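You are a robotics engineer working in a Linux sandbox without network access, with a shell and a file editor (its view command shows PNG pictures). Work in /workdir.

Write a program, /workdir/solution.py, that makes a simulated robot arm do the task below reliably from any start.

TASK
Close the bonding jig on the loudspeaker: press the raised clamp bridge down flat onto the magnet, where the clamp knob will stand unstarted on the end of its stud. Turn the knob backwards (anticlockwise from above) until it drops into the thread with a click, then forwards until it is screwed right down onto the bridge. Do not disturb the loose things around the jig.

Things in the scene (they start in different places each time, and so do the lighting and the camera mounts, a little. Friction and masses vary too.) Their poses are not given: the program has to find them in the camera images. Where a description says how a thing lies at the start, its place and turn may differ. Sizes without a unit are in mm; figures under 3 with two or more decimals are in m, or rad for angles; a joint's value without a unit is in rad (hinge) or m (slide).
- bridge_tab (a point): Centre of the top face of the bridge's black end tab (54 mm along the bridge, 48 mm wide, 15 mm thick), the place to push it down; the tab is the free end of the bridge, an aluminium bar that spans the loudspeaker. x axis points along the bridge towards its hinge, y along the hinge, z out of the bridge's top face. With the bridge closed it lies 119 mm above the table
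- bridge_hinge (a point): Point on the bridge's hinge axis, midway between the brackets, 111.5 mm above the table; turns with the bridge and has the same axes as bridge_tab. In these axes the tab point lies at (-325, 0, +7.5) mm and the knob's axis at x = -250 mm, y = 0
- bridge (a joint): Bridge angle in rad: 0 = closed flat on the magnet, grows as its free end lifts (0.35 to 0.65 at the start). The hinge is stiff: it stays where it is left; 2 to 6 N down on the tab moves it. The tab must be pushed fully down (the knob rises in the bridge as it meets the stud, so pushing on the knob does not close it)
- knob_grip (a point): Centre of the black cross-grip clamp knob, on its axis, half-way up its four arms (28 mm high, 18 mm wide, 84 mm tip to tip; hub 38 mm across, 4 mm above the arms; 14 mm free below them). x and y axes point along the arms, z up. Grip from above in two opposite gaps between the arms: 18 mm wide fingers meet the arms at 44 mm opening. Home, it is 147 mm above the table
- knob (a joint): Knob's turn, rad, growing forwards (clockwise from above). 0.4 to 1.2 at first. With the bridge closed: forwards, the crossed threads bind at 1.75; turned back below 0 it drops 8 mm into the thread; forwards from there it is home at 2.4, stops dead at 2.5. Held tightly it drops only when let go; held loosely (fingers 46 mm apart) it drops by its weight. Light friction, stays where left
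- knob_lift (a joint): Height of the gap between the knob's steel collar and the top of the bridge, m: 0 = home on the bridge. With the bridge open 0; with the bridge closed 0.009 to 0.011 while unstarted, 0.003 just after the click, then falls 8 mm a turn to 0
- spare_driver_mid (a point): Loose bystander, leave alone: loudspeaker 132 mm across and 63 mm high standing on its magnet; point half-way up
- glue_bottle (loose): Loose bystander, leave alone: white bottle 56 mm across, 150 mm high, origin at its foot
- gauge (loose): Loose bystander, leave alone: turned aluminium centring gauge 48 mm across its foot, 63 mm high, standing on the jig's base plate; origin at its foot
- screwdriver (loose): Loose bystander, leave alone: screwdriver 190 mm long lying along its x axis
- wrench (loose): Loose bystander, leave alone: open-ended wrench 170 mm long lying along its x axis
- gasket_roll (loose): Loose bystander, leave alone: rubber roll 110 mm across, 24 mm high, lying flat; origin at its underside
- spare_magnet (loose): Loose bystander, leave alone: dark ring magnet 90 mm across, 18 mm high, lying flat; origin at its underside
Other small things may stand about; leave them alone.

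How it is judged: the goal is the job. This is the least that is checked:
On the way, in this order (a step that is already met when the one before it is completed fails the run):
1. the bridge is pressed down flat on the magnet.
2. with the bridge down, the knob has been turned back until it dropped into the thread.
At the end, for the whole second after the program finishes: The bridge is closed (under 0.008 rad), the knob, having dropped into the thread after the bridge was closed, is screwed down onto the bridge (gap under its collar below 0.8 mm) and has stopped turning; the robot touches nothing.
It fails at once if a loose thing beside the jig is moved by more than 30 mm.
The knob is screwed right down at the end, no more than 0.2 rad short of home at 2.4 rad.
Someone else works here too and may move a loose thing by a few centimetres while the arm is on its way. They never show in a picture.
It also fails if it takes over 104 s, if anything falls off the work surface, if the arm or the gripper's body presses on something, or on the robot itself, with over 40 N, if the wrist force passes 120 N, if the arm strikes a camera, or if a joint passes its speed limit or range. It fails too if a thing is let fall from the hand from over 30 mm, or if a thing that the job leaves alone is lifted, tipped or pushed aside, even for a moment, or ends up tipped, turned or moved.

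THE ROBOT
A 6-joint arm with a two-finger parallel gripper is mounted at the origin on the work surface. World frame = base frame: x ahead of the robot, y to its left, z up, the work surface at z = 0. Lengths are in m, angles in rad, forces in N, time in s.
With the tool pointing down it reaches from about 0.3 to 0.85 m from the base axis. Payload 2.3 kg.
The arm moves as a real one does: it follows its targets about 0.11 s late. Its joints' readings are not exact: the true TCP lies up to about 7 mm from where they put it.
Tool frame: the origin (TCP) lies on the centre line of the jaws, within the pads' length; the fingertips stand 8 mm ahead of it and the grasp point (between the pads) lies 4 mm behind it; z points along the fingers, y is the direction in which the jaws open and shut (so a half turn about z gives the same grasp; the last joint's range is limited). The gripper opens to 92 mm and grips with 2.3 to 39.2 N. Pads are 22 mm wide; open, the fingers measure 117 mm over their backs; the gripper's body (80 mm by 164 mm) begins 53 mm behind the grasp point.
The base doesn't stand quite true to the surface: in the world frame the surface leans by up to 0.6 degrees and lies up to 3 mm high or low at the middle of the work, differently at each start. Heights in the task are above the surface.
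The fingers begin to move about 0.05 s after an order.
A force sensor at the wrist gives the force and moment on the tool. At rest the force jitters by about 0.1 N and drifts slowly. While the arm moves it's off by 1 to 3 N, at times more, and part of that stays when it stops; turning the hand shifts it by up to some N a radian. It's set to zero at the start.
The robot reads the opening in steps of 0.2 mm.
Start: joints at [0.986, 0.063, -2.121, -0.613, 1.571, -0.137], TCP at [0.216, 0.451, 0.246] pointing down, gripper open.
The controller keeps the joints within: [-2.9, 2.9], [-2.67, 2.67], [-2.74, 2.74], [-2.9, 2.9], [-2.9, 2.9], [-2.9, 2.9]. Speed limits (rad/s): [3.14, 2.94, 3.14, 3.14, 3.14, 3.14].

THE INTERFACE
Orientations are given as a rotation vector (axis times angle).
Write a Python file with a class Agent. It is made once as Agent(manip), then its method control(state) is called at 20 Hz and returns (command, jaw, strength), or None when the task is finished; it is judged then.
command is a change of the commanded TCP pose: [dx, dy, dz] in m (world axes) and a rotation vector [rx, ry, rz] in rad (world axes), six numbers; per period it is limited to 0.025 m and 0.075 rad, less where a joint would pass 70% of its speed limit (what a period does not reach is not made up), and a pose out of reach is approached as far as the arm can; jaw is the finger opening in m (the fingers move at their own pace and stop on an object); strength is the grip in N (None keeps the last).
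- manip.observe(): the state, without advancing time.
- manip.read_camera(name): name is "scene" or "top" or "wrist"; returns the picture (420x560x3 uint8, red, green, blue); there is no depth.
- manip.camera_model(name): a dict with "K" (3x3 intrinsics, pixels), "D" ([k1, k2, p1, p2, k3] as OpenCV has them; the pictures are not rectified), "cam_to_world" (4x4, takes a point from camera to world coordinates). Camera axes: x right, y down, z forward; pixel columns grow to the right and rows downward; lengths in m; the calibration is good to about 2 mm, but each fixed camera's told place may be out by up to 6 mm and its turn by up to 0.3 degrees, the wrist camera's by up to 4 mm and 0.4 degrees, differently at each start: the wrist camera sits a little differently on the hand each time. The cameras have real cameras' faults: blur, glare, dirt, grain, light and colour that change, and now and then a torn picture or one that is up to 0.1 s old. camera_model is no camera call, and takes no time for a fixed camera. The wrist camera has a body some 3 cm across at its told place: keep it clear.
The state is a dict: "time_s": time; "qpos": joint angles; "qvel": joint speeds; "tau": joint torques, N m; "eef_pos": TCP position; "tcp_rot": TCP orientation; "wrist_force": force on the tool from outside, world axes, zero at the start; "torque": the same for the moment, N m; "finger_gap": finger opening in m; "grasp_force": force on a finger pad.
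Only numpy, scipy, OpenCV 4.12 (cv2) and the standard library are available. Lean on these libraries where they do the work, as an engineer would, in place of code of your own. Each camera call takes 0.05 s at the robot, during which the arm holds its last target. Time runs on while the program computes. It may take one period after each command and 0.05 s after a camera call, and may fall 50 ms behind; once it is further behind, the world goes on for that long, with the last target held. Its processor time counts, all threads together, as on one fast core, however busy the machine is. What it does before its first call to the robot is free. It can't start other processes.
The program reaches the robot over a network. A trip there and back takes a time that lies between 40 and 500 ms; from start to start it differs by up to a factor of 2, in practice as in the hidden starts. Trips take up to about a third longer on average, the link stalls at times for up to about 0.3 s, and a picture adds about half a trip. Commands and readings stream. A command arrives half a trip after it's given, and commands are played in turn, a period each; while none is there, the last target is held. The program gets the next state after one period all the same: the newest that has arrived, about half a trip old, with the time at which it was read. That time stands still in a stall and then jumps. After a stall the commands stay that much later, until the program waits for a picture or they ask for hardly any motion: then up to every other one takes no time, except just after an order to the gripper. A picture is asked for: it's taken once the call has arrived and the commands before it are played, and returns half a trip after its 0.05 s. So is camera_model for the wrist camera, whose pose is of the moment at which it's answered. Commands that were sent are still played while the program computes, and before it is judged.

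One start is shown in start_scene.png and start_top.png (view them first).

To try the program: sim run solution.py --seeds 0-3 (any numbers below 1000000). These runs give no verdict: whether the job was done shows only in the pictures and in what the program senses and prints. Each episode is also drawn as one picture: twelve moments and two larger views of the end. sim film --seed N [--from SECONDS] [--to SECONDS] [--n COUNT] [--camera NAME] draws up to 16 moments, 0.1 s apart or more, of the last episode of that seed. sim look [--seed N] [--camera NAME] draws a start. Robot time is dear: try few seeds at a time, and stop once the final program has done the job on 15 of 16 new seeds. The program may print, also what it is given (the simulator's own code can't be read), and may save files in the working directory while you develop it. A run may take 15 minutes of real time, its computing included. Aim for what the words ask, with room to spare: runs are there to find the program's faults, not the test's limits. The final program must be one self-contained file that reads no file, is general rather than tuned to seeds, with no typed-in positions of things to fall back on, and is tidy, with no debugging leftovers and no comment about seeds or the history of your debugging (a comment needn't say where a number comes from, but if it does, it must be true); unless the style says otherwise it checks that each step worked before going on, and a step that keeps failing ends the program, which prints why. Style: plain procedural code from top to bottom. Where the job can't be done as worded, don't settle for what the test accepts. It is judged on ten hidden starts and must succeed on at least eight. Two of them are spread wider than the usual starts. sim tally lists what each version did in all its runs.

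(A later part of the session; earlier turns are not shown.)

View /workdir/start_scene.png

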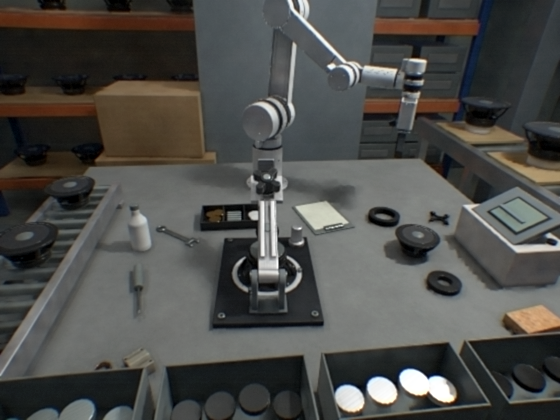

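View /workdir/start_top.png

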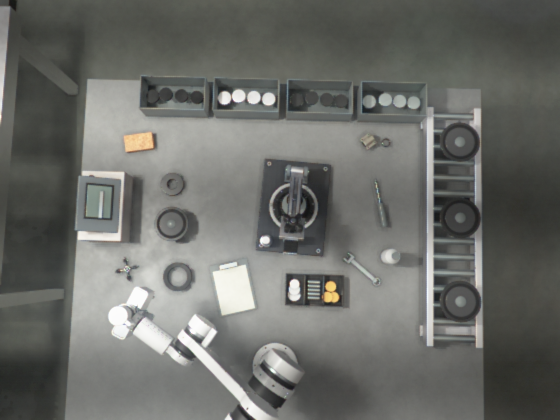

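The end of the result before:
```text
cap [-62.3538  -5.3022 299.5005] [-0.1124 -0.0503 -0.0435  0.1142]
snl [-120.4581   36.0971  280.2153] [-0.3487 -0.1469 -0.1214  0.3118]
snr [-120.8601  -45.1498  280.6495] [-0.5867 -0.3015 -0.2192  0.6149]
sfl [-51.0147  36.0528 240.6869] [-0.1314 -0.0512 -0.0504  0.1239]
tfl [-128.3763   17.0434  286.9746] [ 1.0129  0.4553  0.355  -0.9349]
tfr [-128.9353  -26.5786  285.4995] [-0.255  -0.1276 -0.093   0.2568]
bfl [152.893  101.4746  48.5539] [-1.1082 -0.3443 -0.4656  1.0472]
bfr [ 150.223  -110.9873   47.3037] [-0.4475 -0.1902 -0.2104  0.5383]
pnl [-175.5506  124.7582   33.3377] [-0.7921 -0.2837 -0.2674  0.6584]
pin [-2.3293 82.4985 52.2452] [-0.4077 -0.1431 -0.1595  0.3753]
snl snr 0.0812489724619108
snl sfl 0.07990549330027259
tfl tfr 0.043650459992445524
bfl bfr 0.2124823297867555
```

```bash
cd /workdir; cat > vis.py <<'E'
import numpy as np, cv2, pickle, time
from types import SimpleNamespace
from scipy.spatial.transform import Rotation as Rot
np.set_printoptions(precision=4,suppress=True,linewidth=200)
UP=np.array([0,0,1.])
def project(cam,P):
    T=np.linalg.inv(cam['cam_to_world']); p=P@T[:3,:3].T+T[:3,3]
    xy=p[...,:2]/p[...,2:]; r2=(xy**2).sum(-1,keepdims=True); D=cam['D'];K=cam['K']
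    return xy*(1+D[0]*r2+D[1]*r2**2)*np.diag(K)[:2]+K[:2,2]
def grid(half,step):
    n=round(half/step);a=np.arange(-n,n+1)*step
    return np.meshgrid(a,a,indexing='ij')
def rectify(view,centre,half,step,axes=np.eye(3)):
    im,cam=view
    g=np.log(cv2.cvtColor(im,cv2.COLOR_RGB2GRAY).astype('f4')+15)
    u,v=grid(half,step)
    return cv2.remap(g,project(cam,centre+u[...,None]*axes[:,0]+v[...,None]*axes[:,1]).astype('f4'),None,cv2.INTER_LINEAR,borderMode=cv2.BORDER_REPLICATE)
def band(o,a,b):
    o=o.astype('f4');return cv2.GaussianBlur(o,(0,0),a)-cv2.GaussianBlur(o,(0,0),b)
def plate(view,centre,span,step,yaws):
    o=band(rectify(view,centre,.22+span,step),.8,4)
    A,B=grid(.22,step);best=(-1,)
    for yaw in yaws:
        u=A*np.cos(yaw)+B*np.sin(yaw);v=-A*np.sin(yaw)+B*np.cos(yaw);r=np.hypot(u,v)
        t=1.-((abs(u)<.18)&(abs(v)<.13))+1.5*((r>.083)&(r<.096)&(abs(v)>.03))
        s=cv2.matchTemplate(o,band(t,.8,4),cv2.TM_CCOEFF_NORMED)
        _,m,_,l=cv2.minMaxLoc(s)
        if m>best[0]:best=(m,centre+step*np.r_[np.array(l[::-1])-(len(s)-1)/2,0],yaw)
    return best
def down(yaw): return Rot.from_euler('z',yaw)*Rot.from_euler('x',np.pi)
E
cat > t1.py <<'E'
from vis import *
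import glob
for f in sorted(glob.glob('d/p1_*.pkl')):
    log,pics,j=pickle.load(open(f,'rb'));t=time.process_time()
    m,c,y=plate(pics[1][1:3],np.array([.6,0,.016]),.36,.004,np.arange(-np.pi/2,np.pi/2,.04));print(m,c,y,time.process_time()-t)
    for p in pics[2:]:print('   ',plate(p[1:3],c,.03,.002,y+np.arange(-.08,.081,.008)),time.process_time()-t)
E
python3 t1.py
cat vis.py > probe2.py; cat >> probe2.py <<'E'
class Agent:
    def __init__(s,m):
        s.m=m; s.g=None; s.jaw=0.092; s.log=[]; s.pics=[]; s.f=10; s.tag=''
    def control(s,st):
        s.st=st
        if s.g is None:
            s.p=st['eef_pos'].copy(); s.R=Rot.from_rotvec(st['tcp_rot']); s.g=s.run()
        c=next(s.g,None)
        s.log.append((st,s.p.copy(),s.R.as_rotvec(),s.tag))
        if c is None:
            pickle.dump((s.log,s.pics,s.j),open('d/p2_%d.pkl'%(time.time()*1000),'wb')); return None
        return c,s.jaw,s.f
    def step(s,p,R):
        c=np.r_[p-s.p,(R*s.R.inv()).as_rotvec()];s.p=p;s.R=R;yield c
    def move(s,p,R,v=0.3,w=1.1):
        p0,R0=s.p.copy(),s.R; d=(R*R0.inv()).as_rotvec()
        n=int(np.ceil(1.875*20*max(np.linalg.norm(p-p0)/v,np.linalg.norm(d)/w,0.5)))
        for i in range(1,n+1):
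            t=i/n;u=t**3*(10-15*t+6*t*t)
            yield from s.step(p0+u*(p-p0),Rot.from_rotvec(u*d)*R0)
    def wait(s,n):
        for i in range(n): yield np.zeros(6)
    def pic(s,c):
        s.pics.append((c,s.m.read_camera(c),s.m.camera_model(c),s.m.observe()));return s.pics[-1][1:3]
    def run(s):
        m,c,yaw=plate(s.pic('top'),np.array([.6,0,.016]),.36,.004,np.arange(-np.pi/2,np.pi/2,.04));print(m,c,yaw)
        ex=np.array([np.cos(yaw),np.sin(yaw),0])
        yield from s.move(np.r_[s.p[:2],0.41],s.R)
        yield from s.move(np.r_[(c-.03*ex)[:2],.41],down(yaw))
        yield from s.wait(8)
        m,c,yaw=plate(s.pic('wrist'),c,.03,.002,yaw+np.arange(-.08,.081,.008));print(m,c,yaw)
        ex=np.array([np.cos(yaw),np.sin(yaw),0])
        h=np.r_[(c+.125*ex)[:2],.1115];R=down(yaw)
        def arc(t): return h-ex*(.328*np.cos(t)-.0075*np.sin(t))+UP*(.328*np.sin(t)+.0075*np.cos(t)+.008)
        s.jaw=0
        yield from s.move(np.r_[arc(.8)[:2],.41],R)
        yield from s.move(arc(.8),R)
        yield from s.wait(12)
        f0=np.mean([l[0]['wrist_force'] for l in s.log[-4:]],0);s.tag='press'
        for t in np.linspace(0,1,120): yield from s.step(arc(.8-.755*t*t*(3-2*t)),R)
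        while s.st['wrist_force'][2]-f0[2]<14 and s.p[2]>.11: yield from s.step(s.p-UP*.0002,R)
        yield from s.wait(20)
        s.pic('scene')
        print(s.p,s.st['eef_pos'],s.st['wrist_force']-f0)
        z=s.st['eef_pos'][2]-.008
        yield from s.move(s.p+UP*.085,R);s.tag=''
        s.jaw=.092
        k=np.r_[(h-.25*ex)[:2],z];s.j=(k,yaw)
        for dy in (0,1.5,-1.5):
            yield from s.move(k+UP*.085,down(yaw+dy))
            yield from s.wait(8)
            s.pic('wrist')
E
sim run probe2.py --seeds 1,2,4,5
```

```text
0.5477932691574097 [0.66  0.048 0.016] 0.0692036732051049 0.251714161
    (0.3630973994731903, array([0.67 , 0.036, 0.016]), np.float64(0.09320367320510481)) 0.5276810139999999
    (0.4087349474430084, array([0.666, 0.036, 0.016]), np.float64(0.09320367320510481)) 0.7994004459999999
    (0.36174044013023376, array([0.672, 0.032, 0.016]), np.float64(0.06920367320510483)) 1.0706145429999998
0.6309611797332764 [0.668 0.008 0.016] -0.5707963267948957 0.25264442600000026
    (0.4386846423149109, array([0.66 , 0.002, 0.016]), np.float64(-0.5387963267948958)) 0.5267951019999999
    (0.5064318776130676, array([0.658, 0.004, 0.016]), np.float64(-0.5547963267948958)) 0.8028012179999999
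    (0.4444366693496704, array([ 0.666, -0.002,  0.016]), np.float64(-0.5467963267948958)) 1.074771799
0.5914597511291504 [ 0.652 -0.028  0.016] -0.6907963267948958 0.24941038999999998
    (0.42776018381118774, array([ 0.65 , -0.03 ,  0.016]), np.float64(-0.7067963267948958)) 0.521229569
    (0.4496576488018036, array([ 0.646, -0.028,  0.016]), np.float64(-0.7067963267948958)) 0.795464167
    (0.4311104714870453, array([ 0.65 , -0.036,  0.016]), np.float64(-0.7067963267948958)) 1.0661990219999997
0.6865382194519043 [ 0.624 -0.064  0.016] -0.21079632679489535 0.250157164
    (0.39309272170066833, array([ 0.63 , -0.06 ,  0.016]), np.float64(-0.20279632679489543)) 0.5199441250000003
    (0.4884137213230133, array([ 0.626, -0.058,  0.016]), np.float64(-0.20279632679489543)) 0.788690817
    (0.3936816453933716, array([ 0.63 , -0.062,  0.016]), np.float64(-0.20279632679489543)) 1.053808718
seed 1: ran (32.12 s, 0.35 s of it while the program computed)
  peaks (forces smoothed over 0.04 s; joint_speed as a share of its limit): {'wrist_N': 39.28, 'joint_speed': 0.35}
  printed:
    0.5464325547218323 [0.66  0.048 0.016] 0.0692036732051049
    0.4196533262729645 [0.668 0.036 0.016] 0.09320367320510481
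    [0.4665 0.0172 0.1287] [0.467  0.0175 0.1305] [-25.1975   1.8126  29.8568]
seed 2: ran (32.63 s, 0.36 s of it while the program computed)
  peaks (forces smoothed over 0.04 s; joint_speed as a share of its limit): {'wrist_N': 41.66, 'joint_speed': 0.35}
  printed:
    0.6316174268722534 [0.668 0.008 0.016] -0.5707963267948957
    0.5094820857048035 [0.658 0.004 0.016] -0.5547963267948958
    [0.486  0.1106 0.1279] [0.4864 0.1111 0.1302] [-26.0388   0.8103  32.4789]
seed 4: ran (32.27 s, 0.33 s of it while the program computed)
  peaks (forces smoothed over 0.04 s; joint_speed as a share of its limit): {'wrist_N': 37.08, 'joint_speed': 0.35}
  printed:
    0.6070851683616638 [ 0.684 -0.032  0.016] -0.8107963267948959
    0.4771348834037781 [ 0.69  -0.032  0.016] -0.8187963267948959
    [0.5518 0.1158 0.1315] [0.552  0.116  0.1334] [-21.9438  -4.2964  29.5365]
seed 5: ran (32.67 s, 0.31 s of it while the program computed)
  peaks (forces smoothed over 0.04 s; joint_speed as a share of its limit): {'wrist_N': 48.14, 'joint_speed': 0.35}
  printed:
    0.6788610219955444 [0.624 0.02  0.016] -0.09079632679489524
    0.4729379117488861 [0.632 0.014 0.016] -0.07479632679489533
    [0.4302 0.0291 0.1269] [0.4306 0.0295 0.1291] [-29.6486   2.2674  37.4464]
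seed 1 drawn, picture: /workdir/pics/film_14_1.png
seed 2 drawn, picture: /workdir/pics/film_14_2.png
seed 4 drawn, picture: /workdir/pics/film_14_4.png
seed 5 drawn, picture: /workdir/pics/film_14_5.png
4 run
```

```bash
cd /workdir; cat > v3.py <<'E'
from vis import *
import glob
rows=[]
for f in sorted(glob.glob('d/p2_*.pkl')):
    log,pics,j=pickle.load(open(f,'rb'));print(f,j)
    rows.append(np.hstack([p[1][...,::-1] for p in pics[3:]]))
cv2.imwrite('m.png',np.vstack(rows))
L=[l for l in log if l[3]=='press']
for st,p,r,t in L[:130:6]+L[130:-20:3]: print(round(st['time_s'],2),p,st['eef_pos'],st['wrist_force'].round(1),st['torque'].round(2),st['finger_gap'])
E
python3 v3.py
```

View /workdir/m.png

View /workdir/pics/film_14_4.png

```text
d/p2_1799224105096.pkl (array([0.5435, 0.0244, 0.1225]), np.float64(0.09320367320510481))
d/p2_1799224105303.pkl (array([0.5517, 0.0698, 0.1222]), np.float64(-0.5547963267948958))
d/p2_1799224106687.pkl (array([0.5073, 0.0233, 0.1211]), np.float64(-0.07479632679489533))
d/p2_1799224106957.pkl (array([0.6046, 0.0593, 0.1254]), np.float64(-0.8187963267948959))
8.94 [0.623  0.0397 0.36  ] [0.6232 0.0398 0.3604] [ 1.6  3.4 -0.2] [ 0.06 -0.08 -0.04] 0.000546
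9.25 [0.622  0.0406 0.3588] [0.6231 0.0398 0.3601] [1.7 3.4 0.1] [ 0.07 -0.05 -0.02] 0.000546
9.53 [0.6195 0.0434 0.3552] [0.6224 0.0402 0.3588] [1.7 3.3 0.3] [ 0.07 -0.05 -0.04] 0.000546
9.83 [0.6155 0.0477 0.3494] [0.6198 0.0432 0.3557] [ 2.   3.2 -0.1] [ 0.07 -0.05 -0.04] 0.000546
10.13 [0.6104 0.0531 0.3415] [0.6159 0.0474 0.35  ] [1.5 3.4 0.2] [ 0.08 -0.05 -0.04] 0.000546
10.43 [0.6044 0.0595 0.3316] [0.6108 0.0529 0.3423] [1.2 3.6 0.2] [ 0.07 -0.03 -0.05] 0.000546
10.73 [0.598  0.0664 0.32  ] [0.605  0.0592 0.3326] [ 1.4  2.9 -0.3] [ 0.08 -0.05 -0.04] 0.000546
11.03 [0.5913 0.0735 0.3067] [0.5993 0.0652 0.3223] [4.4 1.1 1.6] [-0.4  -0.58 -0.04] 0.000546
11.33 [0.5847 0.0805 0.2919] [0.592  0.0728 0.3079] [4.1 0.4 0.6] [-0.46 -0.58 -0.03] 0.000546
11.62 [0.5784 0.0873 0.2761] [0.5856 0.0797 0.2945] [3.6 0.7 0.8] [-0.48 -0.49 -0.02] 0.000546
11.94 [0.5727 0.0934 0.2594] [0.5788 0.0871 0.2771] [3.5 0.4 1.8] [-0.47 -0.44 -0.05] 0.000546
12.24 [0.5676 0.0989 0.2423] [0.573  0.0934 0.2604] [3.8 1.6 1.1] [-0.41 -0.44 -0.04] 0.000546
12.54 [0.5632 0.1035 0.2252] [0.5679 0.0989 0.2433] [3.8 0.9 1.3] [-0.33 -0.45 -0.05] 0.000546
12.84 [0.5597 0.1073 0.2086] [0.5635 0.1036 0.2262] [3.7 1.5 1.6] [-0.3  -0.44 -0.04] 0.000546
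13.13 [0.5569 0.1103 0.1928] [0.5601 0.1073 0.2099] [3.5 1.5 1.3] [-0.29 -0.39 -0.04] 0.000546
13.44 [0.5549 0.1124 0.1784] [0.5571 0.1103 0.1936] [3.6 2.  2. ] [-0.26 -0.38 -0.06] 0.000546
13.73 [0.5535 0.1139 0.1658] [0.5551 0.1125 0.1795] [3.2 1.7 1.7] [-0.25 -0.37 -0.04] 0.000546
14.03 [0.5526 0.1149 0.1554] [0.5537 0.114  0.1668] [3.  1.9 2.2] [-0.24 -0.35 -0.05] 0.000546
14.34 [0.5521 0.1154 0.1477] [0.5528 0.115  0.156 ] [2.7 1.8 1.6] [-0.19 -0.35 -0.04] 0.000546
14.64 [0.5518 0.1157 0.143 ] [0.5522 0.1156 0.1482] [3.1 2.2 2. ] [-0.16 -0.33 -0.04] 0.000546
14.94 [0.5518 0.1158 0.1415] [0.5521 0.1158 0.1436] [2.3 1.3 3.3] [-0.28 -0.17 -0.03] 0.000546
15.24 [0.5518 0.1158 0.1403] [0.552  0.1159 0.142 ] [2.6 0.8 3.4] [-0.35 -0.2  -0.03] 0.000546
15.43 [0.5518 0.1158 0.1395] [0.552  0.1159 0.1412] [2.7 1.1 3.7] [-0.31 -0.27 -0.04] 0.000546
15.59 [0.5518 0.1158 0.1389] [0.552  0.1159 0.1405] [3.  1.2 3.6] [-0.32 -0.3  -0.03] 0.000546
15.73 [0.5518 0.1158 0.1383] [0.5519 0.1159 0.1399] [3.1 1.3 3.6] [-0.29 -0.33 -0.03] 0.000546
15.88 [0.5518 0.1158 0.1377] [0.552  0.1159 0.1394] [3.1 1.4 3.9] [-0.28 -0.34 -0.04] 0.000546
15.98 [0.5518 0.1158 0.1371] [0.5519 0.1159 0.1388] [3.1 1.6 3.5] [-0.26 -0.34 -0.06] 0.000546
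16.17 [0.5518 0.1158 0.1365] [0.5519 0.1159 0.1382] [3.1 1.8 3.7] [-0.23 -0.38 -0.06] 0.000546
16.32 [0.5518 0.1158 0.1359] [0.5519 0.116  0.1377] [2.8 1.8 3.5] [-0.18 -0.34 -0.05] 0.000546
16.49 [0.5518 0.1158 0.1353] [0.5519 0.1159 0.137 ] [3.  1.8 3.8] [-0.16 -0.37 -0.04] 0.000546
16.64 [0.5518 0.1158 0.1347] [0.5519 0.116  0.1363] [3.4 1.9 3.6] [-0.16 -0.36 -0.06] 0.000546
16.79 [0.5518 0.1158 0.1341] [0.5519 0.1159 0.1357] [3.1 2.1 3.7] [-0.17 -0.37 -0.05] 0.000546
16.93 [0.5518 0.1158 0.1335] [0.5519 0.1159 0.1353] [3.  2.2 3.7] [-0.14 -0.36 -0.06] 0.000546
17.09 [0.5518 0.1158 0.1329] [0.5519 0.1159 0.1345] [2.8 2.6 3.8] [-0.11 -0.32 -0.05] 0.000546
17.24 [0.5518 0.1158 0.1323] [0.5518 0.116  0.1339] [2.8 2.6 3.9] [-0.07 -0.32 -0.05] 0.000546
17.39 [0.5518 0.1158 0.1317] [0.5519 0.116  0.1336] [-5.1  2.2 12.5] [-0.22  1.19 -0.05] 0.000546
17.53 [0.5518 0.1158 0.1315] [0.5519 0.116  0.1335] [-9.7  1.2 17.8] [-0.43  2.11 -0.07] 0.000546
17.68 [0.5518 0.1158 0.1315] [0.552  0.116  0.1334] [-16.8  -0.4  25.7] [-0.72  3.54 -0.04] 0.000546
17.83 [0.5518 0.1158 0.1315] [0.552  0.116  0.1334] [-20.4  -1.   29.8] [-0.85  4.25 -0.07] 0.000546
17.99 [0.5518 0.1158 0.1315] [0.552  0.1161 0.1334] [-20.3  -1.   29.6] [-0.86  4.24 -0.05] 0.000546
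18.14 [0.5518 0.1158 0.1315] [0.552  0.116  0.1334] [-20.5  -1.   29.6] [-0.85  4.25 -0.06] 0.000546
18.29 [0.5518 0.1158 0.1315] [0.552  0.116  0.1334] [-20.5  -1.   29.6] [-0.85  4.24 -0.06] 0.000546
```

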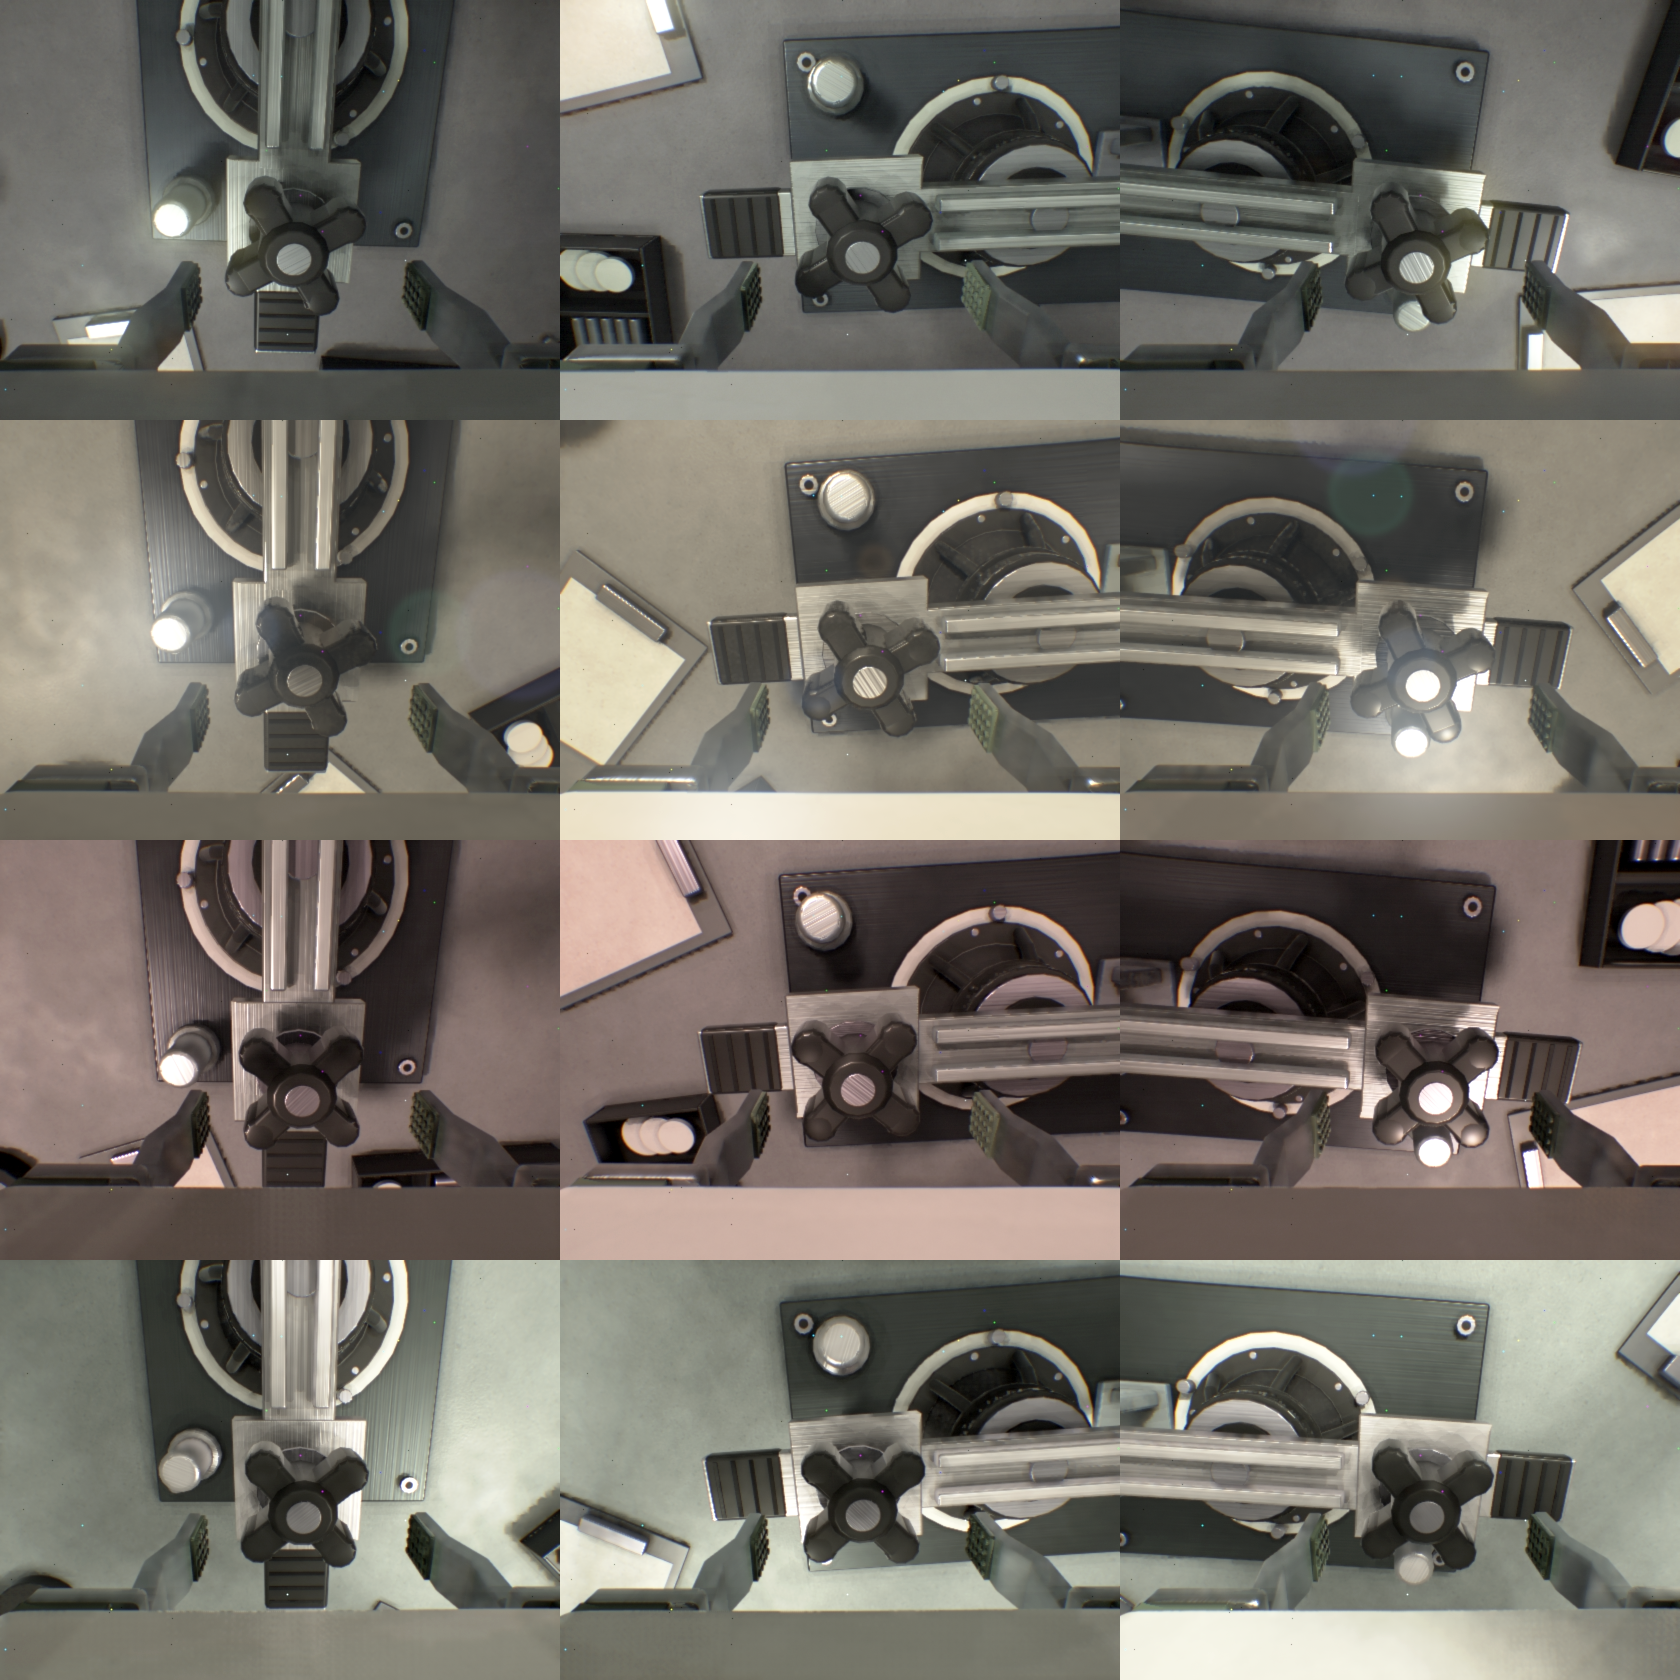

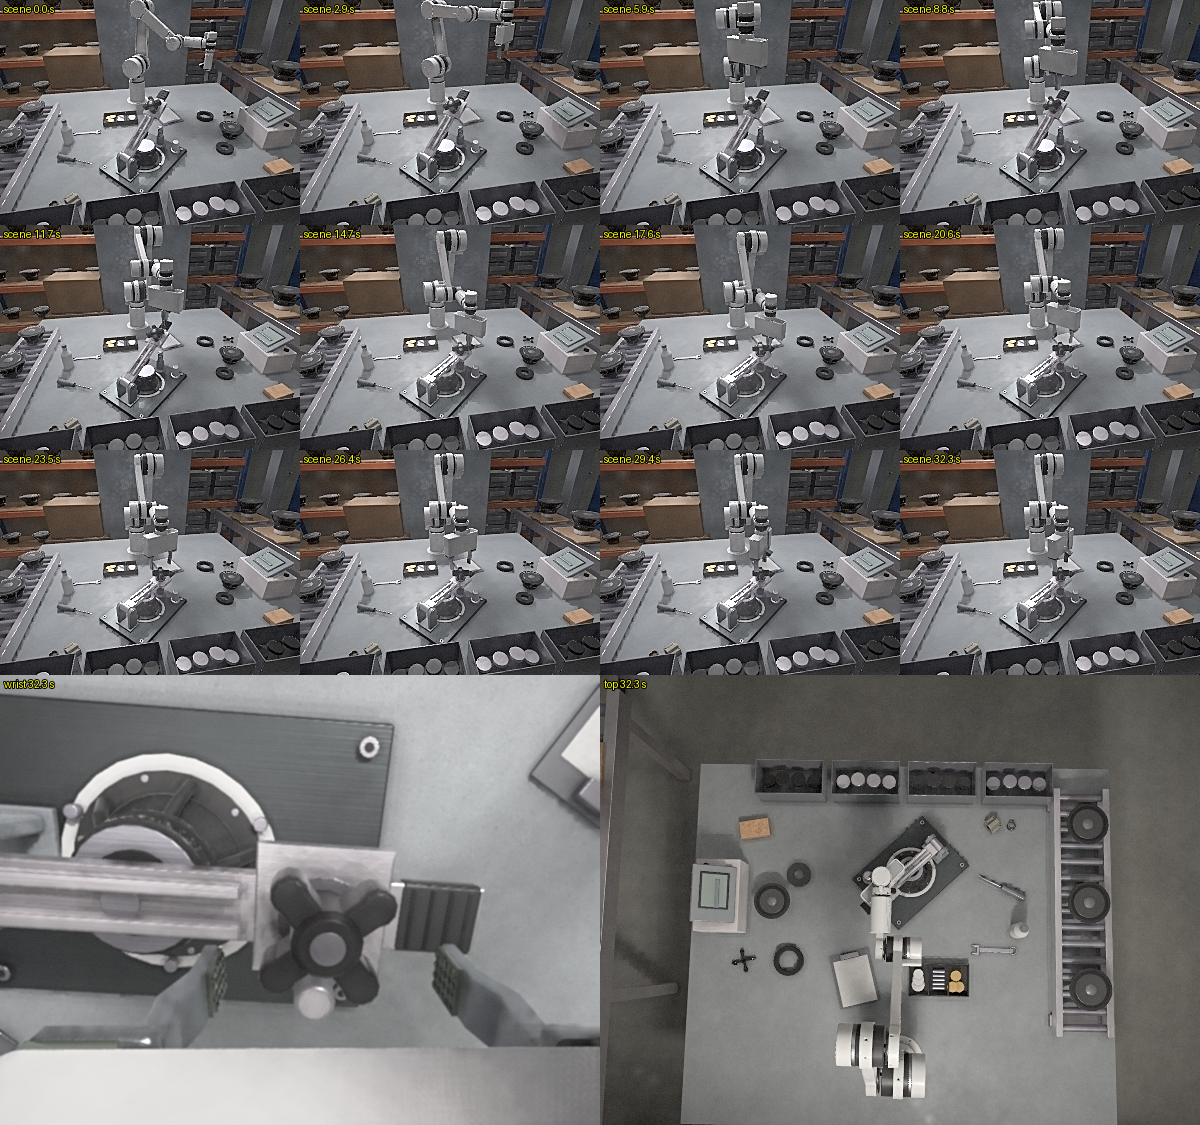

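```bash
cd /workdir; cat > solution.py <<'E'
"""Close the bonding jig: press the bridge down, start the knob's thread, screw it home.

The steps are generators that yield one command per control period; `job` at the
bottom runs them in order. Lengths are in m, angles in rad, forces in N.
"""
from collections import deque
from types import SimpleNamespace

import cv2
import numpy as np
from scipy.spatial.transform import Rotation

PERIOD = 0.05
UP = np.array([0.0, 0.0, 1.0])
TRIES = 3

# The jig. Its frame lies at the middle of the base plate, with x towards the hinge.
PLATE_HALF_LENGTH, PLATE_HALF_WIDTH, PLATE_TOP = 0.180, 0.130, 0.016
RING_INNER, RING_OUTER = 0.083, 0.096       # white ring round the loudspeaker
HINGE_X, HINGE_Z = 0.125, 0.1115
TAB_TOP = 0.119                             # with the bridge closed
PUSH_RADIUS, KNOB_RADIUS = 0.328, 0.250     # along the bridge from the hinge
SWEEP_FROM, SWEEP_TO = 0.82, 0.045          # bridge angles of the quick part of the press

# The knob. Heights are above the top of the bridge.
CAP_RADIUS, HUB_RADIUS = 0.009, 0.019       # the cap is the bright disc on the hub
ARM_LENGTH, ARM_HALF_WIDTH = 0.042, 0.009
ARM_DEPTHS = (0.005, 0.014, 0.023, 0.032)   # slices of the arms below the cap
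CAP_HOME, UNSTARTED_LIFT = 0.047, 0.010
KNOB_START, KNOB_BACK, KNOB_HOME, KNOB_STOP = 0.8, -0.2, 2.4, 2.5

# The hand. Heights are the TCP's.
FINGERTIP = 0.008
TRAVEL_Z = 0.41
LOOK_HEIGHT, GRIP_HEIGHT = 0.085, 0.033     # above the top of the closed bridge
JAW_OPEN, JAW_CLEAR, JAW_PLAY = 0.092, 0.070, 0.0025
PRESS_FORCE, CRASH_FORCE = 12.0, 45.0
SEATED_TORQUE = 0.35


class StepFailed(Exception):
    """A step did not work; the message says why."""


# ---------------------------------------------------------------- vision

def heading(yaw):
    return np.array([np.cos(yaw), np.sin(yaw), 0.0])


def wrap(angle, period):
    return (angle + period / 2) % period - period / 2


def take_view(arm, name):
    """A picture as log brightness, which evens out the lighting, and its camera."""
    grey = cv2.cvtColor(arm.manip.read_camera(name), cv2.COLOR_RGB2GRAY)
    return np.log(grey.astype(np.float32) + 15), arm.manip.camera_model(name)


def grid(half, step):
    ticks = np.arange(-round(half / step), round(half / step) + 1) * step
    return np.meshgrid(ticks, ticks, indexing="ij")


def rectify(view, frame, half, step):
    """The picture as it falls on the xy plane of frame = (origin, axes)."""
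    (image, camera), (origin, axes) = view, frame
    u, v = grid(half, step)
    points = origin + u[..., None] * axes[:, 0] + v[..., None] * axes[:, 1]
    pose = camera["cam_to_world"]
    points = (points - pose[:3, 3]) @ pose[:3, :3]
    pixels, _ = cv2.projectPoints(points.reshape(-1, 3), np.zeros(3), np.zeros(3),
                                  camera["K"], camera["D"])
    pixels = pixels.reshape(*u.shape, 2).astype(np.float32)
    return cv2.remap(image, pixels, None, cv2.INTER_LINEAR, borderMode=cv2.BORDER_REPLICATE)


def edges(image, blur):
    image = image.astype(np.float32)
    return cv2.GaussianBlur(image, (0, 0), blur / 5) - cv2.GaussianBlur(image, (0, 0), blur)


def match(view, frame, draw, angles, half, span, step, blur):
    """Best fit of the pattern draw(u, v, angle) within `span` of the frame's origin."""
    origin, axes = frame
    patch = edges(rectify(view, frame, half + span, step), blur)
    u, v = grid(half, step)
    fits = []
    for angle in angles:
        scores = cv2.matchTemplate(patch, edges(draw(u, v, angle), blur), cv2.TM_CCOEFF_NORMED)
        _, score, _, (column, row) = cv2.minMaxLoc(scores)
        shift = (np.array([row, column]) - (len(scores) - 1) / 2) * step
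        fits.append(SimpleNamespace(score=score, pos=origin + axes[:, :2] @ shift, angle=angle))
    return max(fits, key=lambda fit: fit.score)


def turned(u, v, angle):
    """Distances from the two axes of a frame turned by `angle`."""
    return (abs(u * np.cos(angle) + v * np.sin(angle)),
            abs(v * np.cos(angle) - u * np.sin(angle)))


def draw_plate(u, v, yaw):
    """The dark base plate with its white ring, which the bridge partly hides."""
    along, across = turned(u, v, yaw)
    radius = np.hypot(u, v)
    plate = (along < PLATE_HALF_LENGTH) & (across < PLATE_HALF_WIDTH)
    ring = (radius > RING_INNER) & (radius < RING_OUTER) & (across > 0.03)
    return 1.5 * ring - plate


def find_knob(view, frame, span):
    """The black cross with its bright cap, whose top lies near the frame's origin."""
    origin, axes = frame
    eye = (view[1]["cam_to_world"][:3, 3] - origin) @ axes

    def draw(u, v, angle):
        dark = np.hypot(u, v) < HUB_RADIUS
        for depth in ARM_DEPTHS:
            a, b = turned(u + (u - eye[0]) * depth / eye[2],
                          v + (v - eye[1]) * depth / eye[2], angle)
            beyond = np.maximum(np.maximum(a, b) - ARM_LENGTH + ARM_HALF_WIDTH, 0)
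            dark |= np.hypot(beyond, np.minimum(a, b)) < ARM_HALF_WIDTH
        return 1.0 * (np.hypot(u, v) < CAP_RADIUS) - dark

    return match(view, frame, draw, np.arange(0, np.pi / 2, np.pi / 40), 0.05, span, 0.001, 5)


def find_cap(view, guess, span):
    """Where the cap appears on the level plane through `guess`."""
    def draw(u, v, _):
        return np.hypot(u, v) < CAP_RADIUS

    return match(view, (guess, np.eye(3)), draw, [0], 0.013, span, 0.0002, 10)


def raised_knob_score(view, centre, yaw):
    """How well a knob shows on the raised bridge if the jig points along `yaw`."""
    hinge = np.r_[centre[:2], HINGE_Z] + HINGE_X * heading(yaw)
    scores = []
    for tilt in np.arange(0.3, 0.76, 0.075):
        axes = Rotation.from_euler("ZY", [yaw, tilt]).as_matrix()
        cap = hinge + axes @ [-KNOB_RADIUS, 0, TAB_TOP - HINGE_Z + CAP_HOME]
        scores.append(find_knob(view, (cap, axes), 0.014).score)
    return max(scores)


# ---------------------------------------------------------------- motion

def pointing_down(yaw):
    return Rotation.from_euler("xz", [np.pi, yaw])


def measured_yaw(state):
    x_axis = Rotation.from_rotvec(state["tcp_rot"]).as_matrix()[:, 0]
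    return np.arctan2(x_axis[1], x_axis[0])


def recent(arm, key):
    """A reading averaged over the last few periods."""
    return np.mean([state[key] for state in arm.history], axis=0)


def step_to(arm, pos, yaw):
    command = np.r_[pos - arm.pos, 0, 0, yaw - arm.yaw]
    arm.pos, arm.yaw = pos, yaw
    yield command


def hold(seconds):
    for _ in range(round(seconds / PERIOD)):
        yield np.zeros(6)


def smooth_ramp(seconds):
    """Minimum-jerk progress from 0 to 1; its peak rate is 1.875 times its mean."""
    t = np.linspace(0, 1, int(np.ceil(seconds / PERIOD)) + 1)[1:]
    return t ** 3 * (10 - 15 * t + 6 * t ** 2)


def check_force(arm, bias, limit, doing):
    if np.linalg.norm(arm.state["wrist_force"] - bias) > limit:
        raise StepFailed(f"the hand met something while {doing}")


def move(arm, pos, yaw, speed=0.3, turn_rate=1.35, force_limit=CRASH_FORCE):
    """Move in a straight line, with the given peak rates, and stop on a collision."""
    from_pos, from_yaw, bias = arm.pos, arm.yaw, recent(arm, "wrist_force")
    seconds = 1.875 * max(np.linalg.norm(pos - from_pos) / speed,
                          abs(yaw - from_yaw) / turn_rate, 0.5)
    for s in smooth_ramp(seconds):
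        check_force(arm, bias, force_limit, "moving")
        yield from step_to(arm, from_pos + s * (pos - from_pos), from_yaw + s * (yaw - from_yaw))


def settle(arm):
    """Wait until the readings, which come late, show the arm at rest on its target."""
    for _ in range(round(3.0 / PERIOD)):
        yield from hold(PERIOD)
        if all(np.linalg.norm(state["eef_pos"] - arm.pos) < 0.003
               and abs(wrap(measured_yaw(state) - arm.yaw, 2 * np.pi)) < 0.02
               and np.abs(state["qvel"]).max() < 0.02 for state in arm.history):
            return
    raise StepFailed("the arm did not come to rest on its target")


def set_jaw(arm, jaw, strength):
    """Order the fingers and wait until they have arrived or have closed on something."""
    arm.jaw, arm.strength = jaw, strength
    for _ in range(round(4.0 / PERIOD)):
        yield from hold(PERIOD)
        gaps = np.array([state["finger_gap"] for state in arm.history])
        holding = jaw == 0 and all(state["grasp_force"] > 0.5 * strength for state in arm.history)
        if np.ptp(gaps) < 0.0005 and (holding or abs(gaps[-1] - jaw) < 0.001):
            return
    raise StepFailed("the fingers did not follow their order")


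# ---------------------------------------------------------------- steps

def locate_jig(arm):
    """Find the jig roughly from the top camera, then finely from the wrist camera."""
    reach_middle = (np.array([0.6, 0.0, PLATE_TOP]), np.eye(3))
    for _ in range(TRIES):
        rough = match(take_view(arm, "top"), reach_middle, draw_plate,
                      np.arange(-np.pi / 2, np.pi / 2, 0.04), 0.22, 0.36, 0.004, 4)
        if rough.score > 0.35:
            break
    else:
        raise StepFailed("the top camera does not show the jig")

    above = rough.pos - 0.03 * heading(rough.angle)
    above *= min(1.0, 0.70 / np.linalg.norm(above[:2]))
    yield from move(arm, np.r_[arm.pos[:2], TRAVEL_Z], arm.yaw)
    yield from move(arm, np.r_[above[:2], TRAVEL_Z], rough.angle)
    yield from settle(arm)

    for _ in range(TRIES):
        view = take_view(arm, "wrist")
        plate = match(view, (rough.pos, np.eye(3)), draw_plate,
                      rough.angle + np.arange(-0.08, 0.081, 0.008), 0.22, 0.03, 0.002, 4)
        # The plate looks the same after a half turn; the knob tells its ends apart.
        knob_score, yaw = max((raised_knob_score(view, plate.pos, yaw), yaw)
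                              for yaw in (plate.angle, plate.angle + np.pi))
        if plate.score > 0.28 and knob_score > 0.3:
            hinge = np.r_[plate.pos[:2], HINGE_Z] + HINGE_X * heading(yaw)
            return SimpleNamespace(hinge=hinge, yaw=yaw)
    raise StepFailed("the wrist camera does not show the jig with its bridge raised")


def press_bridge(arm, jig):
    """Push the tab down along its arc with shut fingers; return the closed bridge's height."""
    def on_arc(tilt):
        axes = Rotation.from_euler("ZY", [jig.yaw, tilt]).as_matrix()
        return jig.hinge + axes @ [-PUSH_RADIUS, 0, TAB_TOP - HINGE_Z] + FINGERTIP * UP

    yaw = wrap(jig.yaw, np.pi)
    arm.jaw = 0.0
    yield from move(arm, np.r_[on_arc(SWEEP_FROM)[:2], TRAVEL_Z], yaw)
    yield from move(arm, on_arc(SWEEP_FROM), yaw)
    yield from settle(arm)
    bias = recent(arm, "wrist_force")
    for s in smooth_ramp(6.0):
        check_force(arm, bias, CRASH_FORCE, "lowering the bridge")
        yield from step_to(arm, on_arc(SWEEP_FROM + s * (SWEEP_TO - SWEEP_FROM)), yaw)

    # The arm is stiff and its readings are late: creep, and never far ahead of them.
    while arm.state["wrist_force"][2] - bias[2] < PRESS_FORCE:
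        if arm.pos[2] < TAB_TOP + FINGERTIP - 0.015:
            raise StepFailed("the fingers did not feel the bridge close")
        lead = arm.state["eef_pos"][2] - arm.pos[2]
        yield from step_to(arm, arm.pos - (0.003 if lead < 0.0014 else 0.0004) * PERIOD * UP, yaw)
    yield from hold(0.6)
    bridge_top = arm.state["eef_pos"][2] - FINGERTIP
    if recent(arm, "wrist_force")[2] - bias[2] < 0.8 * PRESS_FORCE or bridge_top > TAB_TOP + 0.014:
        raise StepFailed("the bridge did not come down firmly on the magnet")

    yield from move(arm, np.r_[arm.pos[:2], bridge_top + LOOK_HEIGHT], yaw, force_limit=np.inf)
    return bridge_top


def look_at_knob(arm, guess):
    for _ in range(TRIES):
        view = take_view(arm, "wrist")
        cross = find_knob(view, (guess, np.eye(3)), 0.025)
        cap = find_cap(view, cross.pos, 0.004)
        if cross.score > 0.3 and cap.score > 0.5:
            return cap.pos, cross.angle
    raise StepFailed("the wrist camera does not show the knob")


def locate_knob(arm, jig, bridge_top):
    """Find the knob's axis and turn from three turns of the hand.

    The camera's mounting error turns with the hand and the knob does not, so a
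    linear fit tells them apart.
    """
    cap = np.r_[jig.hinge[:2], bridge_top + CAP_HOME + UNSTARTED_LIFT]
    cap -= KNOB_RADIUS * heading(jig.yaw)
    above = np.r_[cap[:2], bridge_top + LOOK_HEIGHT]
    yaws = np.arctan2(cap[1], cap[0]) + np.array([-1.5, 0.0, 1.5])
    arm.jaw = JAW_OPEN
    for _ in range(2):
        seen, turns = [], []
        for yaw in yaws:
            yield from move(arm, above, yaw)
            yield from settle(arm)
            pos, angle = look_at_knob(arm, cap)
            seen.append(complex(*pos[:2]))
            turns.append(KNOB_START + wrap(jig.yaw - angle - KNOB_START, np.pi / 2))
        design = np.c_[np.ones(3), np.exp(1j * yaws)]
        solution = np.linalg.lstsq(design, seen, rcond=None)[0]
        if np.abs(design @ solution - seen).max() < 0.001:
            axis = np.array([solution[0].real, solution[0].imag])
            return SimpleNamespace(axis=axis, turn=np.median(turns), cap_z=cap[2])
        yaws = yaws[::-1]
    raise StepFailed("the views of the knob do not agree")


def cap_height(arm, knob):
    """Height at which the line of sight to the cap passes the knob's axis.

    It holds a constant error from the camera's mounting: only its changes count.
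    """
    guess = np.r_[knob.axis, knob.cap_z - 0.005]
    heights = []
    for _ in range(2 * TRIES):
        view = take_view(arm, "wrist")
        cap = find_cap(view, guess, 0.014)
        if cap.score < 0.45:
            continue
        eye = view[1]["cam_to_world"][:3, 3]
        ray = cap.pos - eye
        height = eye[2] + ray[2] * (knob.axis - eye[:2]) @ ray[:2] / (ray[:2] @ ray[:2])
        if any(abs(height - other) < 0.001 for other in heights):
            return height
        heights.append(height)
    raise StepFailed("the wrist camera does not show the knob's cap")


def straddle_knob(arm, jig, knob, bridge_top):
    """Lower the fingers into two gaps of the cross and feel the opening that fits it."""
    # Of the four grips, take the one that keeps the last joint nearest mid-range.
    middle = np.arctan2(knob.axis[1], knob.axis[0]) + (KNOB_BACK + KNOB_STOP) / 2
    knob.zero_yaw = middle + wrap(jig.yaw + np.pi / 4 - middle, np.pi / 2)
    yaw = knob.zero_yaw - knob.turn
    arm.jaw = JAW_CLEAR
    yield from move(arm, np.r_[knob.axis, arm.pos[2]], yaw)
    yield from move(arm, np.r_[knob.axis, bridge_top + GRIP_HEIGHT], yaw,
                    speed=0.04, force_limit=12.0)
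    yield from settle(arm)
    yield from step_to(arm, arm.pos + np.r_[knob.axis - recent(arm, "eef_pos")[:2], 0], yaw)
    yield from set_jaw(arm, 0.0, 5.0)
    gap = arm.state["finger_gap"]
    if not 0.040 < gap < 0.052:
        raise StepFailed(f"the fingers closed to {gap * 1000:.0f} mm, not into the knob's gaps")
    knob.loose_gap = gap + JAW_PLAY


def turn_knob(arm, knob, target, rate, bias):
    """Turn the knob to `target`; stop early, and return True, if it resists."""
    goal = knob.zero_yaw - target
    direction = np.sign(goal - arm.yaw)
    force_bias = recent(arm, "wrist_force")
    while abs(goal - arm.yaw) > 1e-6:
        if direction * (bias - arm.state["torque"][2]) > SEATED_TORQUE:
            return True
        check_force(arm, force_bias, CRASH_FORCE, "turning the knob")
        change = np.clip(goal - arm.yaw, -rate * PERIOD, rate * PERIOD)
        yield from step_to(arm, arm.pos, arm.yaw + change)
    return False


def start_thread(arm, knob):
    """Turn the knob back, held loosely, and let go until it is seen to have dropped."""
    yield from set_jaw(arm, JAW_CLEAR, 20.0)
    knob.unstarted_height = cap_height(arm, knob)
    for attempt in range(TRIES):
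        bias = recent(arm, "torque")[2]
        yield from set_jaw(arm, knob.loose_gap, 20.0)
        yield from turn_knob(arm, knob, KNOB_BACK - 0.15 * attempt, 0.5, bias)
        yield from hold(0.4)
        yield from set_jaw(arm, JAW_CLEAR, 20.0)
        drop = knob.unstarted_height - cap_height(arm, knob)
        if drop > 0.0045:
            print(f"the knob dropped {drop * 1000:.1f} mm into the thread")
            return
    raise StepFailed("the knob did not drop into the thread")


def screw_down(arm, knob):
    """Turn the knob forwards until it seats, and check its turn and its height."""
    bias = recent(arm, "torque")[2]
    yield from set_jaw(arm, knob.loose_gap, 20.0)
    seated = yield from turn_knob(arm, knob, KNOB_HOME - 0.2, 0.5, bias)
    if not seated:
        seated = yield from turn_knob(arm, knob, KNOB_STOP + 0.2, 0.1, bias)
    yield from hold(0.5)
    turn = knob.zero_yaw - arm.yaw
    yield from set_jaw(arm, JAW_CLEAR, 20.0)
    fall = knob.unstarted_height - cap_height(arm, knob)
    print(f"the knob was turned to {turn:.2f} rad and is {fall * 1000:.1f} mm lower than unstarted")
    if not seated or turn < KNOB_HOME - 0.1 or fall < 0.007:
        raise StepFailed("the knob did not seat on the bridge")


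def withdraw(arm):
    """Open the fingers and lift them clear."""
    arm.jaw = max(arm.jaw, JAW_CLEAR)
    yield from hold(0.4)
    clear_z = max(arm.pos[2], min(arm.pos[2] + 0.08, TRAVEL_Z))
    yield from move(arm, np.r_[arm.pos[:2], clear_z], arm.yaw, speed=0.1, force_limit=np.inf)
    yield from hold(0.5)


def job(arm):
    arm.pos, arm.yaw = np.array(arm.state["eef_pos"]), measured_yaw(arm.state)
    tilt = pointing_down(arm.yaw) * Rotation.from_rotvec(arm.state["tcp_rot"]).inv()
    yield np.r_[0, 0, 0, tilt.as_rotvec()]
    try:
        jig = yield from locate_jig(arm)
        bridge_top = yield from press_bridge(arm, jig)
        knob = yield from locate_knob(arm, jig, bridge_top)
        yield from straddle_knob(arm, jig, knob, bridge_top)
        yield from start_thread(arm, knob)
        yield from screw_down(arm, knob)
        print("done: the bridge is closed and the knob is screwed down")
    except StepFailed as reason:
        print(f"stopped: {reason}")
    yield from withdraw(arm)


class Agent:
    def __init__(self, manip):
        self.arm = SimpleNamespace(manip=manip, state=None, history=deque(maxlen=5),
                                   jaw=JAW_OPEN, strength=20.0)
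        self.commands = job(self.arm)

    def control(self, state):
        self.arm.state = state
        self.arm.history.append(state)
        command = next(self.commands, None)
        return None if command is None else (command, self.arm.jaw, self.arm.strength)
E
cat > t2.py <<'E'
from solution import *
import glob,pickle,time
np.set_printoptions(precision=4,suppress=True,linewidth=200)
V=lambda p:(np.log(cv2.cvtColor(p[1],cv2.COLOR_RGB2GRAY).astype('f4')+15),p[2])
for f in sorted(glob.glob('d/p2_*.pkl')):
    log,pics,(k,yaw)=pickle.load(open(f,'rb'));c=k+.125*heading(yaw);t=time.process_time()
    print('dir',raised_knob_score(V(pics[1]),c,yaw),raised_knob_score(V(pics[1]),c,yaw+np.pi),time.process_time()-t)
    seen=[]
    for p in pics[3:]:
        t=time.process_time()
        x=find_knob(V(p),(k+UP*.057,np.eye(3)),.025);cp=find_cap(V(p),x.pos,.004);seen.append(complex(*cp.pos[:2]))
        print('  ',round(x.score,2),round(cp.score,2),(x.pos-k)*1000,(cp.pos-k)*1000,.8+wrap(yaw-x.angle-.8,np.pi/2),time.process_time()-t)
    A=np.c_[np.ones(3),np.exp(1j*np.array([0,1.5,-1.5]))];s=np.linalg.lstsq(A,seen,rcond=None)[0];print(s,abs(A@s-seen)*1000)
E
python3 t2.py
```

```text
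dir 0.639914870262146 0.1893756091594696 2.117967546
   0.43 0.88 [ 1.  5. 57.] [-0.2  5.2 57. ] 1.0356814692820426 0.27494293700000005
   0.49 0.85 [ 0.  2. 57.] [-0.2  2.  57. ] 1.0356814692820426 0.183123551
   0.45 0.89 [ 3.  5. 57.] [ 2.8  5.2 57. ] 1.0356814692820426 0.18153827700000003
[ 0.545 +0.0279j -0.0016+0.0016j] [0.1049 0.0717 0.0717]
dir 0.5861228108406067 0.2025296688079834 1.9133407509999998
   0.36 0.8 [ 0.  0. 57.] [-0.6  0.  57. ] 1.0945398163397455 0.1799580780000003
   0.44 0.86 [ 1. -3. 57.] [ 2.2 -2.8 57. ] 1.0945398163397455 0.17883372099999928
   0.38 0.88 [ 2.  3. 57.] [ 2.   3.4 57. ] 1.0945398163397455 0.17640787000000024
[ 0.5541+0.0701j -0.0031-0.0002j] [0.1445 0.0988 0.0988]
dir 0.5441315770149231 0.19192682206630707 1.8911627960000006
   0.32 0.8 [ 0.  1. 57.] [-0.8  1.  57. ] 0.7891416529422977 0.17575187399999948
   0.4 0.79 [-2.  3. 57.] [-1.8  6.2 57. ] 0.7891416529422977 0.172739129
   0.42 0.59 [-5.  2. 57.] [-6.2 -0.2 57. ] 0.7106018366025528 0.1736123309999993
[0.5032+0.0265j 0.0033-0.0022j] [0.116  0.0793 0.0793]
dir 0.483774870634079 0.2120552808046341 1.969742901
   0.38 0.77 [ 1. -1. 57.] [ 0.6 -1.  57. ] 0.8305398163397453 0.1828088619999999
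   0.42 0.84 [ 1.  2. 57.] [ 2.   1.8 57. ] 0.8305398163397453 0.1831756999999996
   0.41 0.86 [-1.  0. 57.] [-2.4  0.  57. ] 0.8305398163397453 0.18253853699999922
[0.6043+0.0604j 0.0009-0.0022j] [0.0798 0.0545 0.0545]
```

```bash
cd /workdir; python3 - <<'E'
s=open('solution.py').read()
s=s.replace("def find_knob(view, frame, span):","def find_knob(view, frame, span, angle_step):").replace("np.pi / 2, np.pi / 40), 0.05","np.pi / 2, angle_step), 0.05")
s=s.replace("(cap, axes), 0.014)","(cap, axes), 0.014, 0.2)").replace("np.eye(3)), 0.025)","np.eye(3)), 0.025, 0.04)").replace("cross.score > 0.3 and cap.score > 0.5","cross.score > 0.2 and cap.score > 0.45")
open('solution.py','w').write(s)
E
cat > dbg_tail.py <<'E'

import pickle,time as _t
_A=Agent;_tv=take_view;_m=match;PICS=[];SC=[]
def take_view(arm,name):
    v=_tv(arm,name);PICS.append((arm.state['time_s'],name,np.clip(np.exp(v[0])-15+.5,0,255).astype('u1'),v[1]));return v
def match(*a):
    r=_m(*a);SC.append(round(r.score,2));return r
class Agent(_A):
    log=None
    def control(s,st):
        c=_A.control(s,st);s.log=s.log or []
        g=s.commands.gi_yieldfrom
        s.log.append((st,s.arm.pos.copy(),s.arm.yaw,s.arm.jaw,g.__name__ if g else ''))
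        if c is None:
            n='d/r_%d.pkl'%(_t.time()*1000);print(n,SC);pickle.dump((s.log,PICS),open(n,'wb'))
        return c
E
cat > show.py <<'E'
import pickle,sys,numpy as np,cv2
from solution import measured_yaw
np.set_printoptions(precision=1,suppress=True,linewidth=200)
log,pics=pickle.load(open(sys.argv[1],'rb'));n=int(sys.argv[2]);tags=sys.argv[3:]
for st,p,y,j,t in log[::n]:
    if any(t.startswith(a) for a in tags):print('%.2f'%st['time_s'],t[:6],'z%.1f'%(p[2]*1000),(st['eef_pos']-p)*1000,'%.3f %.3f'%(y,measured_yaw(st)),'j%.1f %.1f gf%.1f'%(j*1000,st['finger_gap']*1000,st['grasp_force']),st['wrist_force'],'%.2f'%st['torque'][2])
im=[p[2] for p in pics[1:]]
while len(im)%3:im.append(im[0]*0)
cv2.imwrite('m.png',np.vstack([np.hstack(im[i:i+3]) for i in range(0,len(im),3)]))
E
cat solution.py dbg_tail.py > dbg.py; sim run dbg.py --seeds 2,5
```

```text
seed 2: ran (56.73 s, 1.7 s of it while the program computed)
  peaks (forces smoothed over 0.04 s; joint_speed as a share of its limit): {'wrist_N': 20.25, 'joint_speed': 0.42}
  printed:
    the knob dropped 7.1 mm into the thread
    the knob was turned to 2.60 rad and is 9.5 mm lower than unstarted
    done: the bridge is closed and the knob is screwed down
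    d/r_1799224356635.pkl [0.64, 0.51, 0.21, 0.3, 0.4, 0.44, 0.4, 0.25, 0.14, 0.15, 0.16, 0.16, 0.16, 0.17, 0.2, 0.19, 0.38, 0.82, 0.47, 0.84, 0.27, 0.86, 0.87, 0.87, 0.85, 0.85, 0.79, 0.79]
seed 5: ran (58.89 s, 1.74 s of it while the program computed)
  peaks (forces smoothed over 0.04 s; joint_speed as a share of its limit): {'wrist_N': 27.26, 'joint_speed': 0.42}
  printed:
    the knob dropped 6.6 mm into the thread
    the knob was turned to 2.61 rad and is 9.1 mm lower than unstarted
    done: the bridge is closed and the knob is screwed down
    d/r_1799224360438.pkl [0.68, 0.47, 0.29, 0.43, 0.55, 0.51, 0.29, 0.16, 0.12, 0.13, 0.14, 0.15, 0.14, 0.15, 0.18, 0.15, 0.38, 0.59, 0.35, 0.83, 0.32, 0.81, 0.78, 0.79, 0.65, 0.65, 0.48, 0.48]
seed 2 drawn, picture: /workdir/pics/film_16_2.png
seed 5 drawn, picture: /workdir/pics/film_16_5.png
2 run
```

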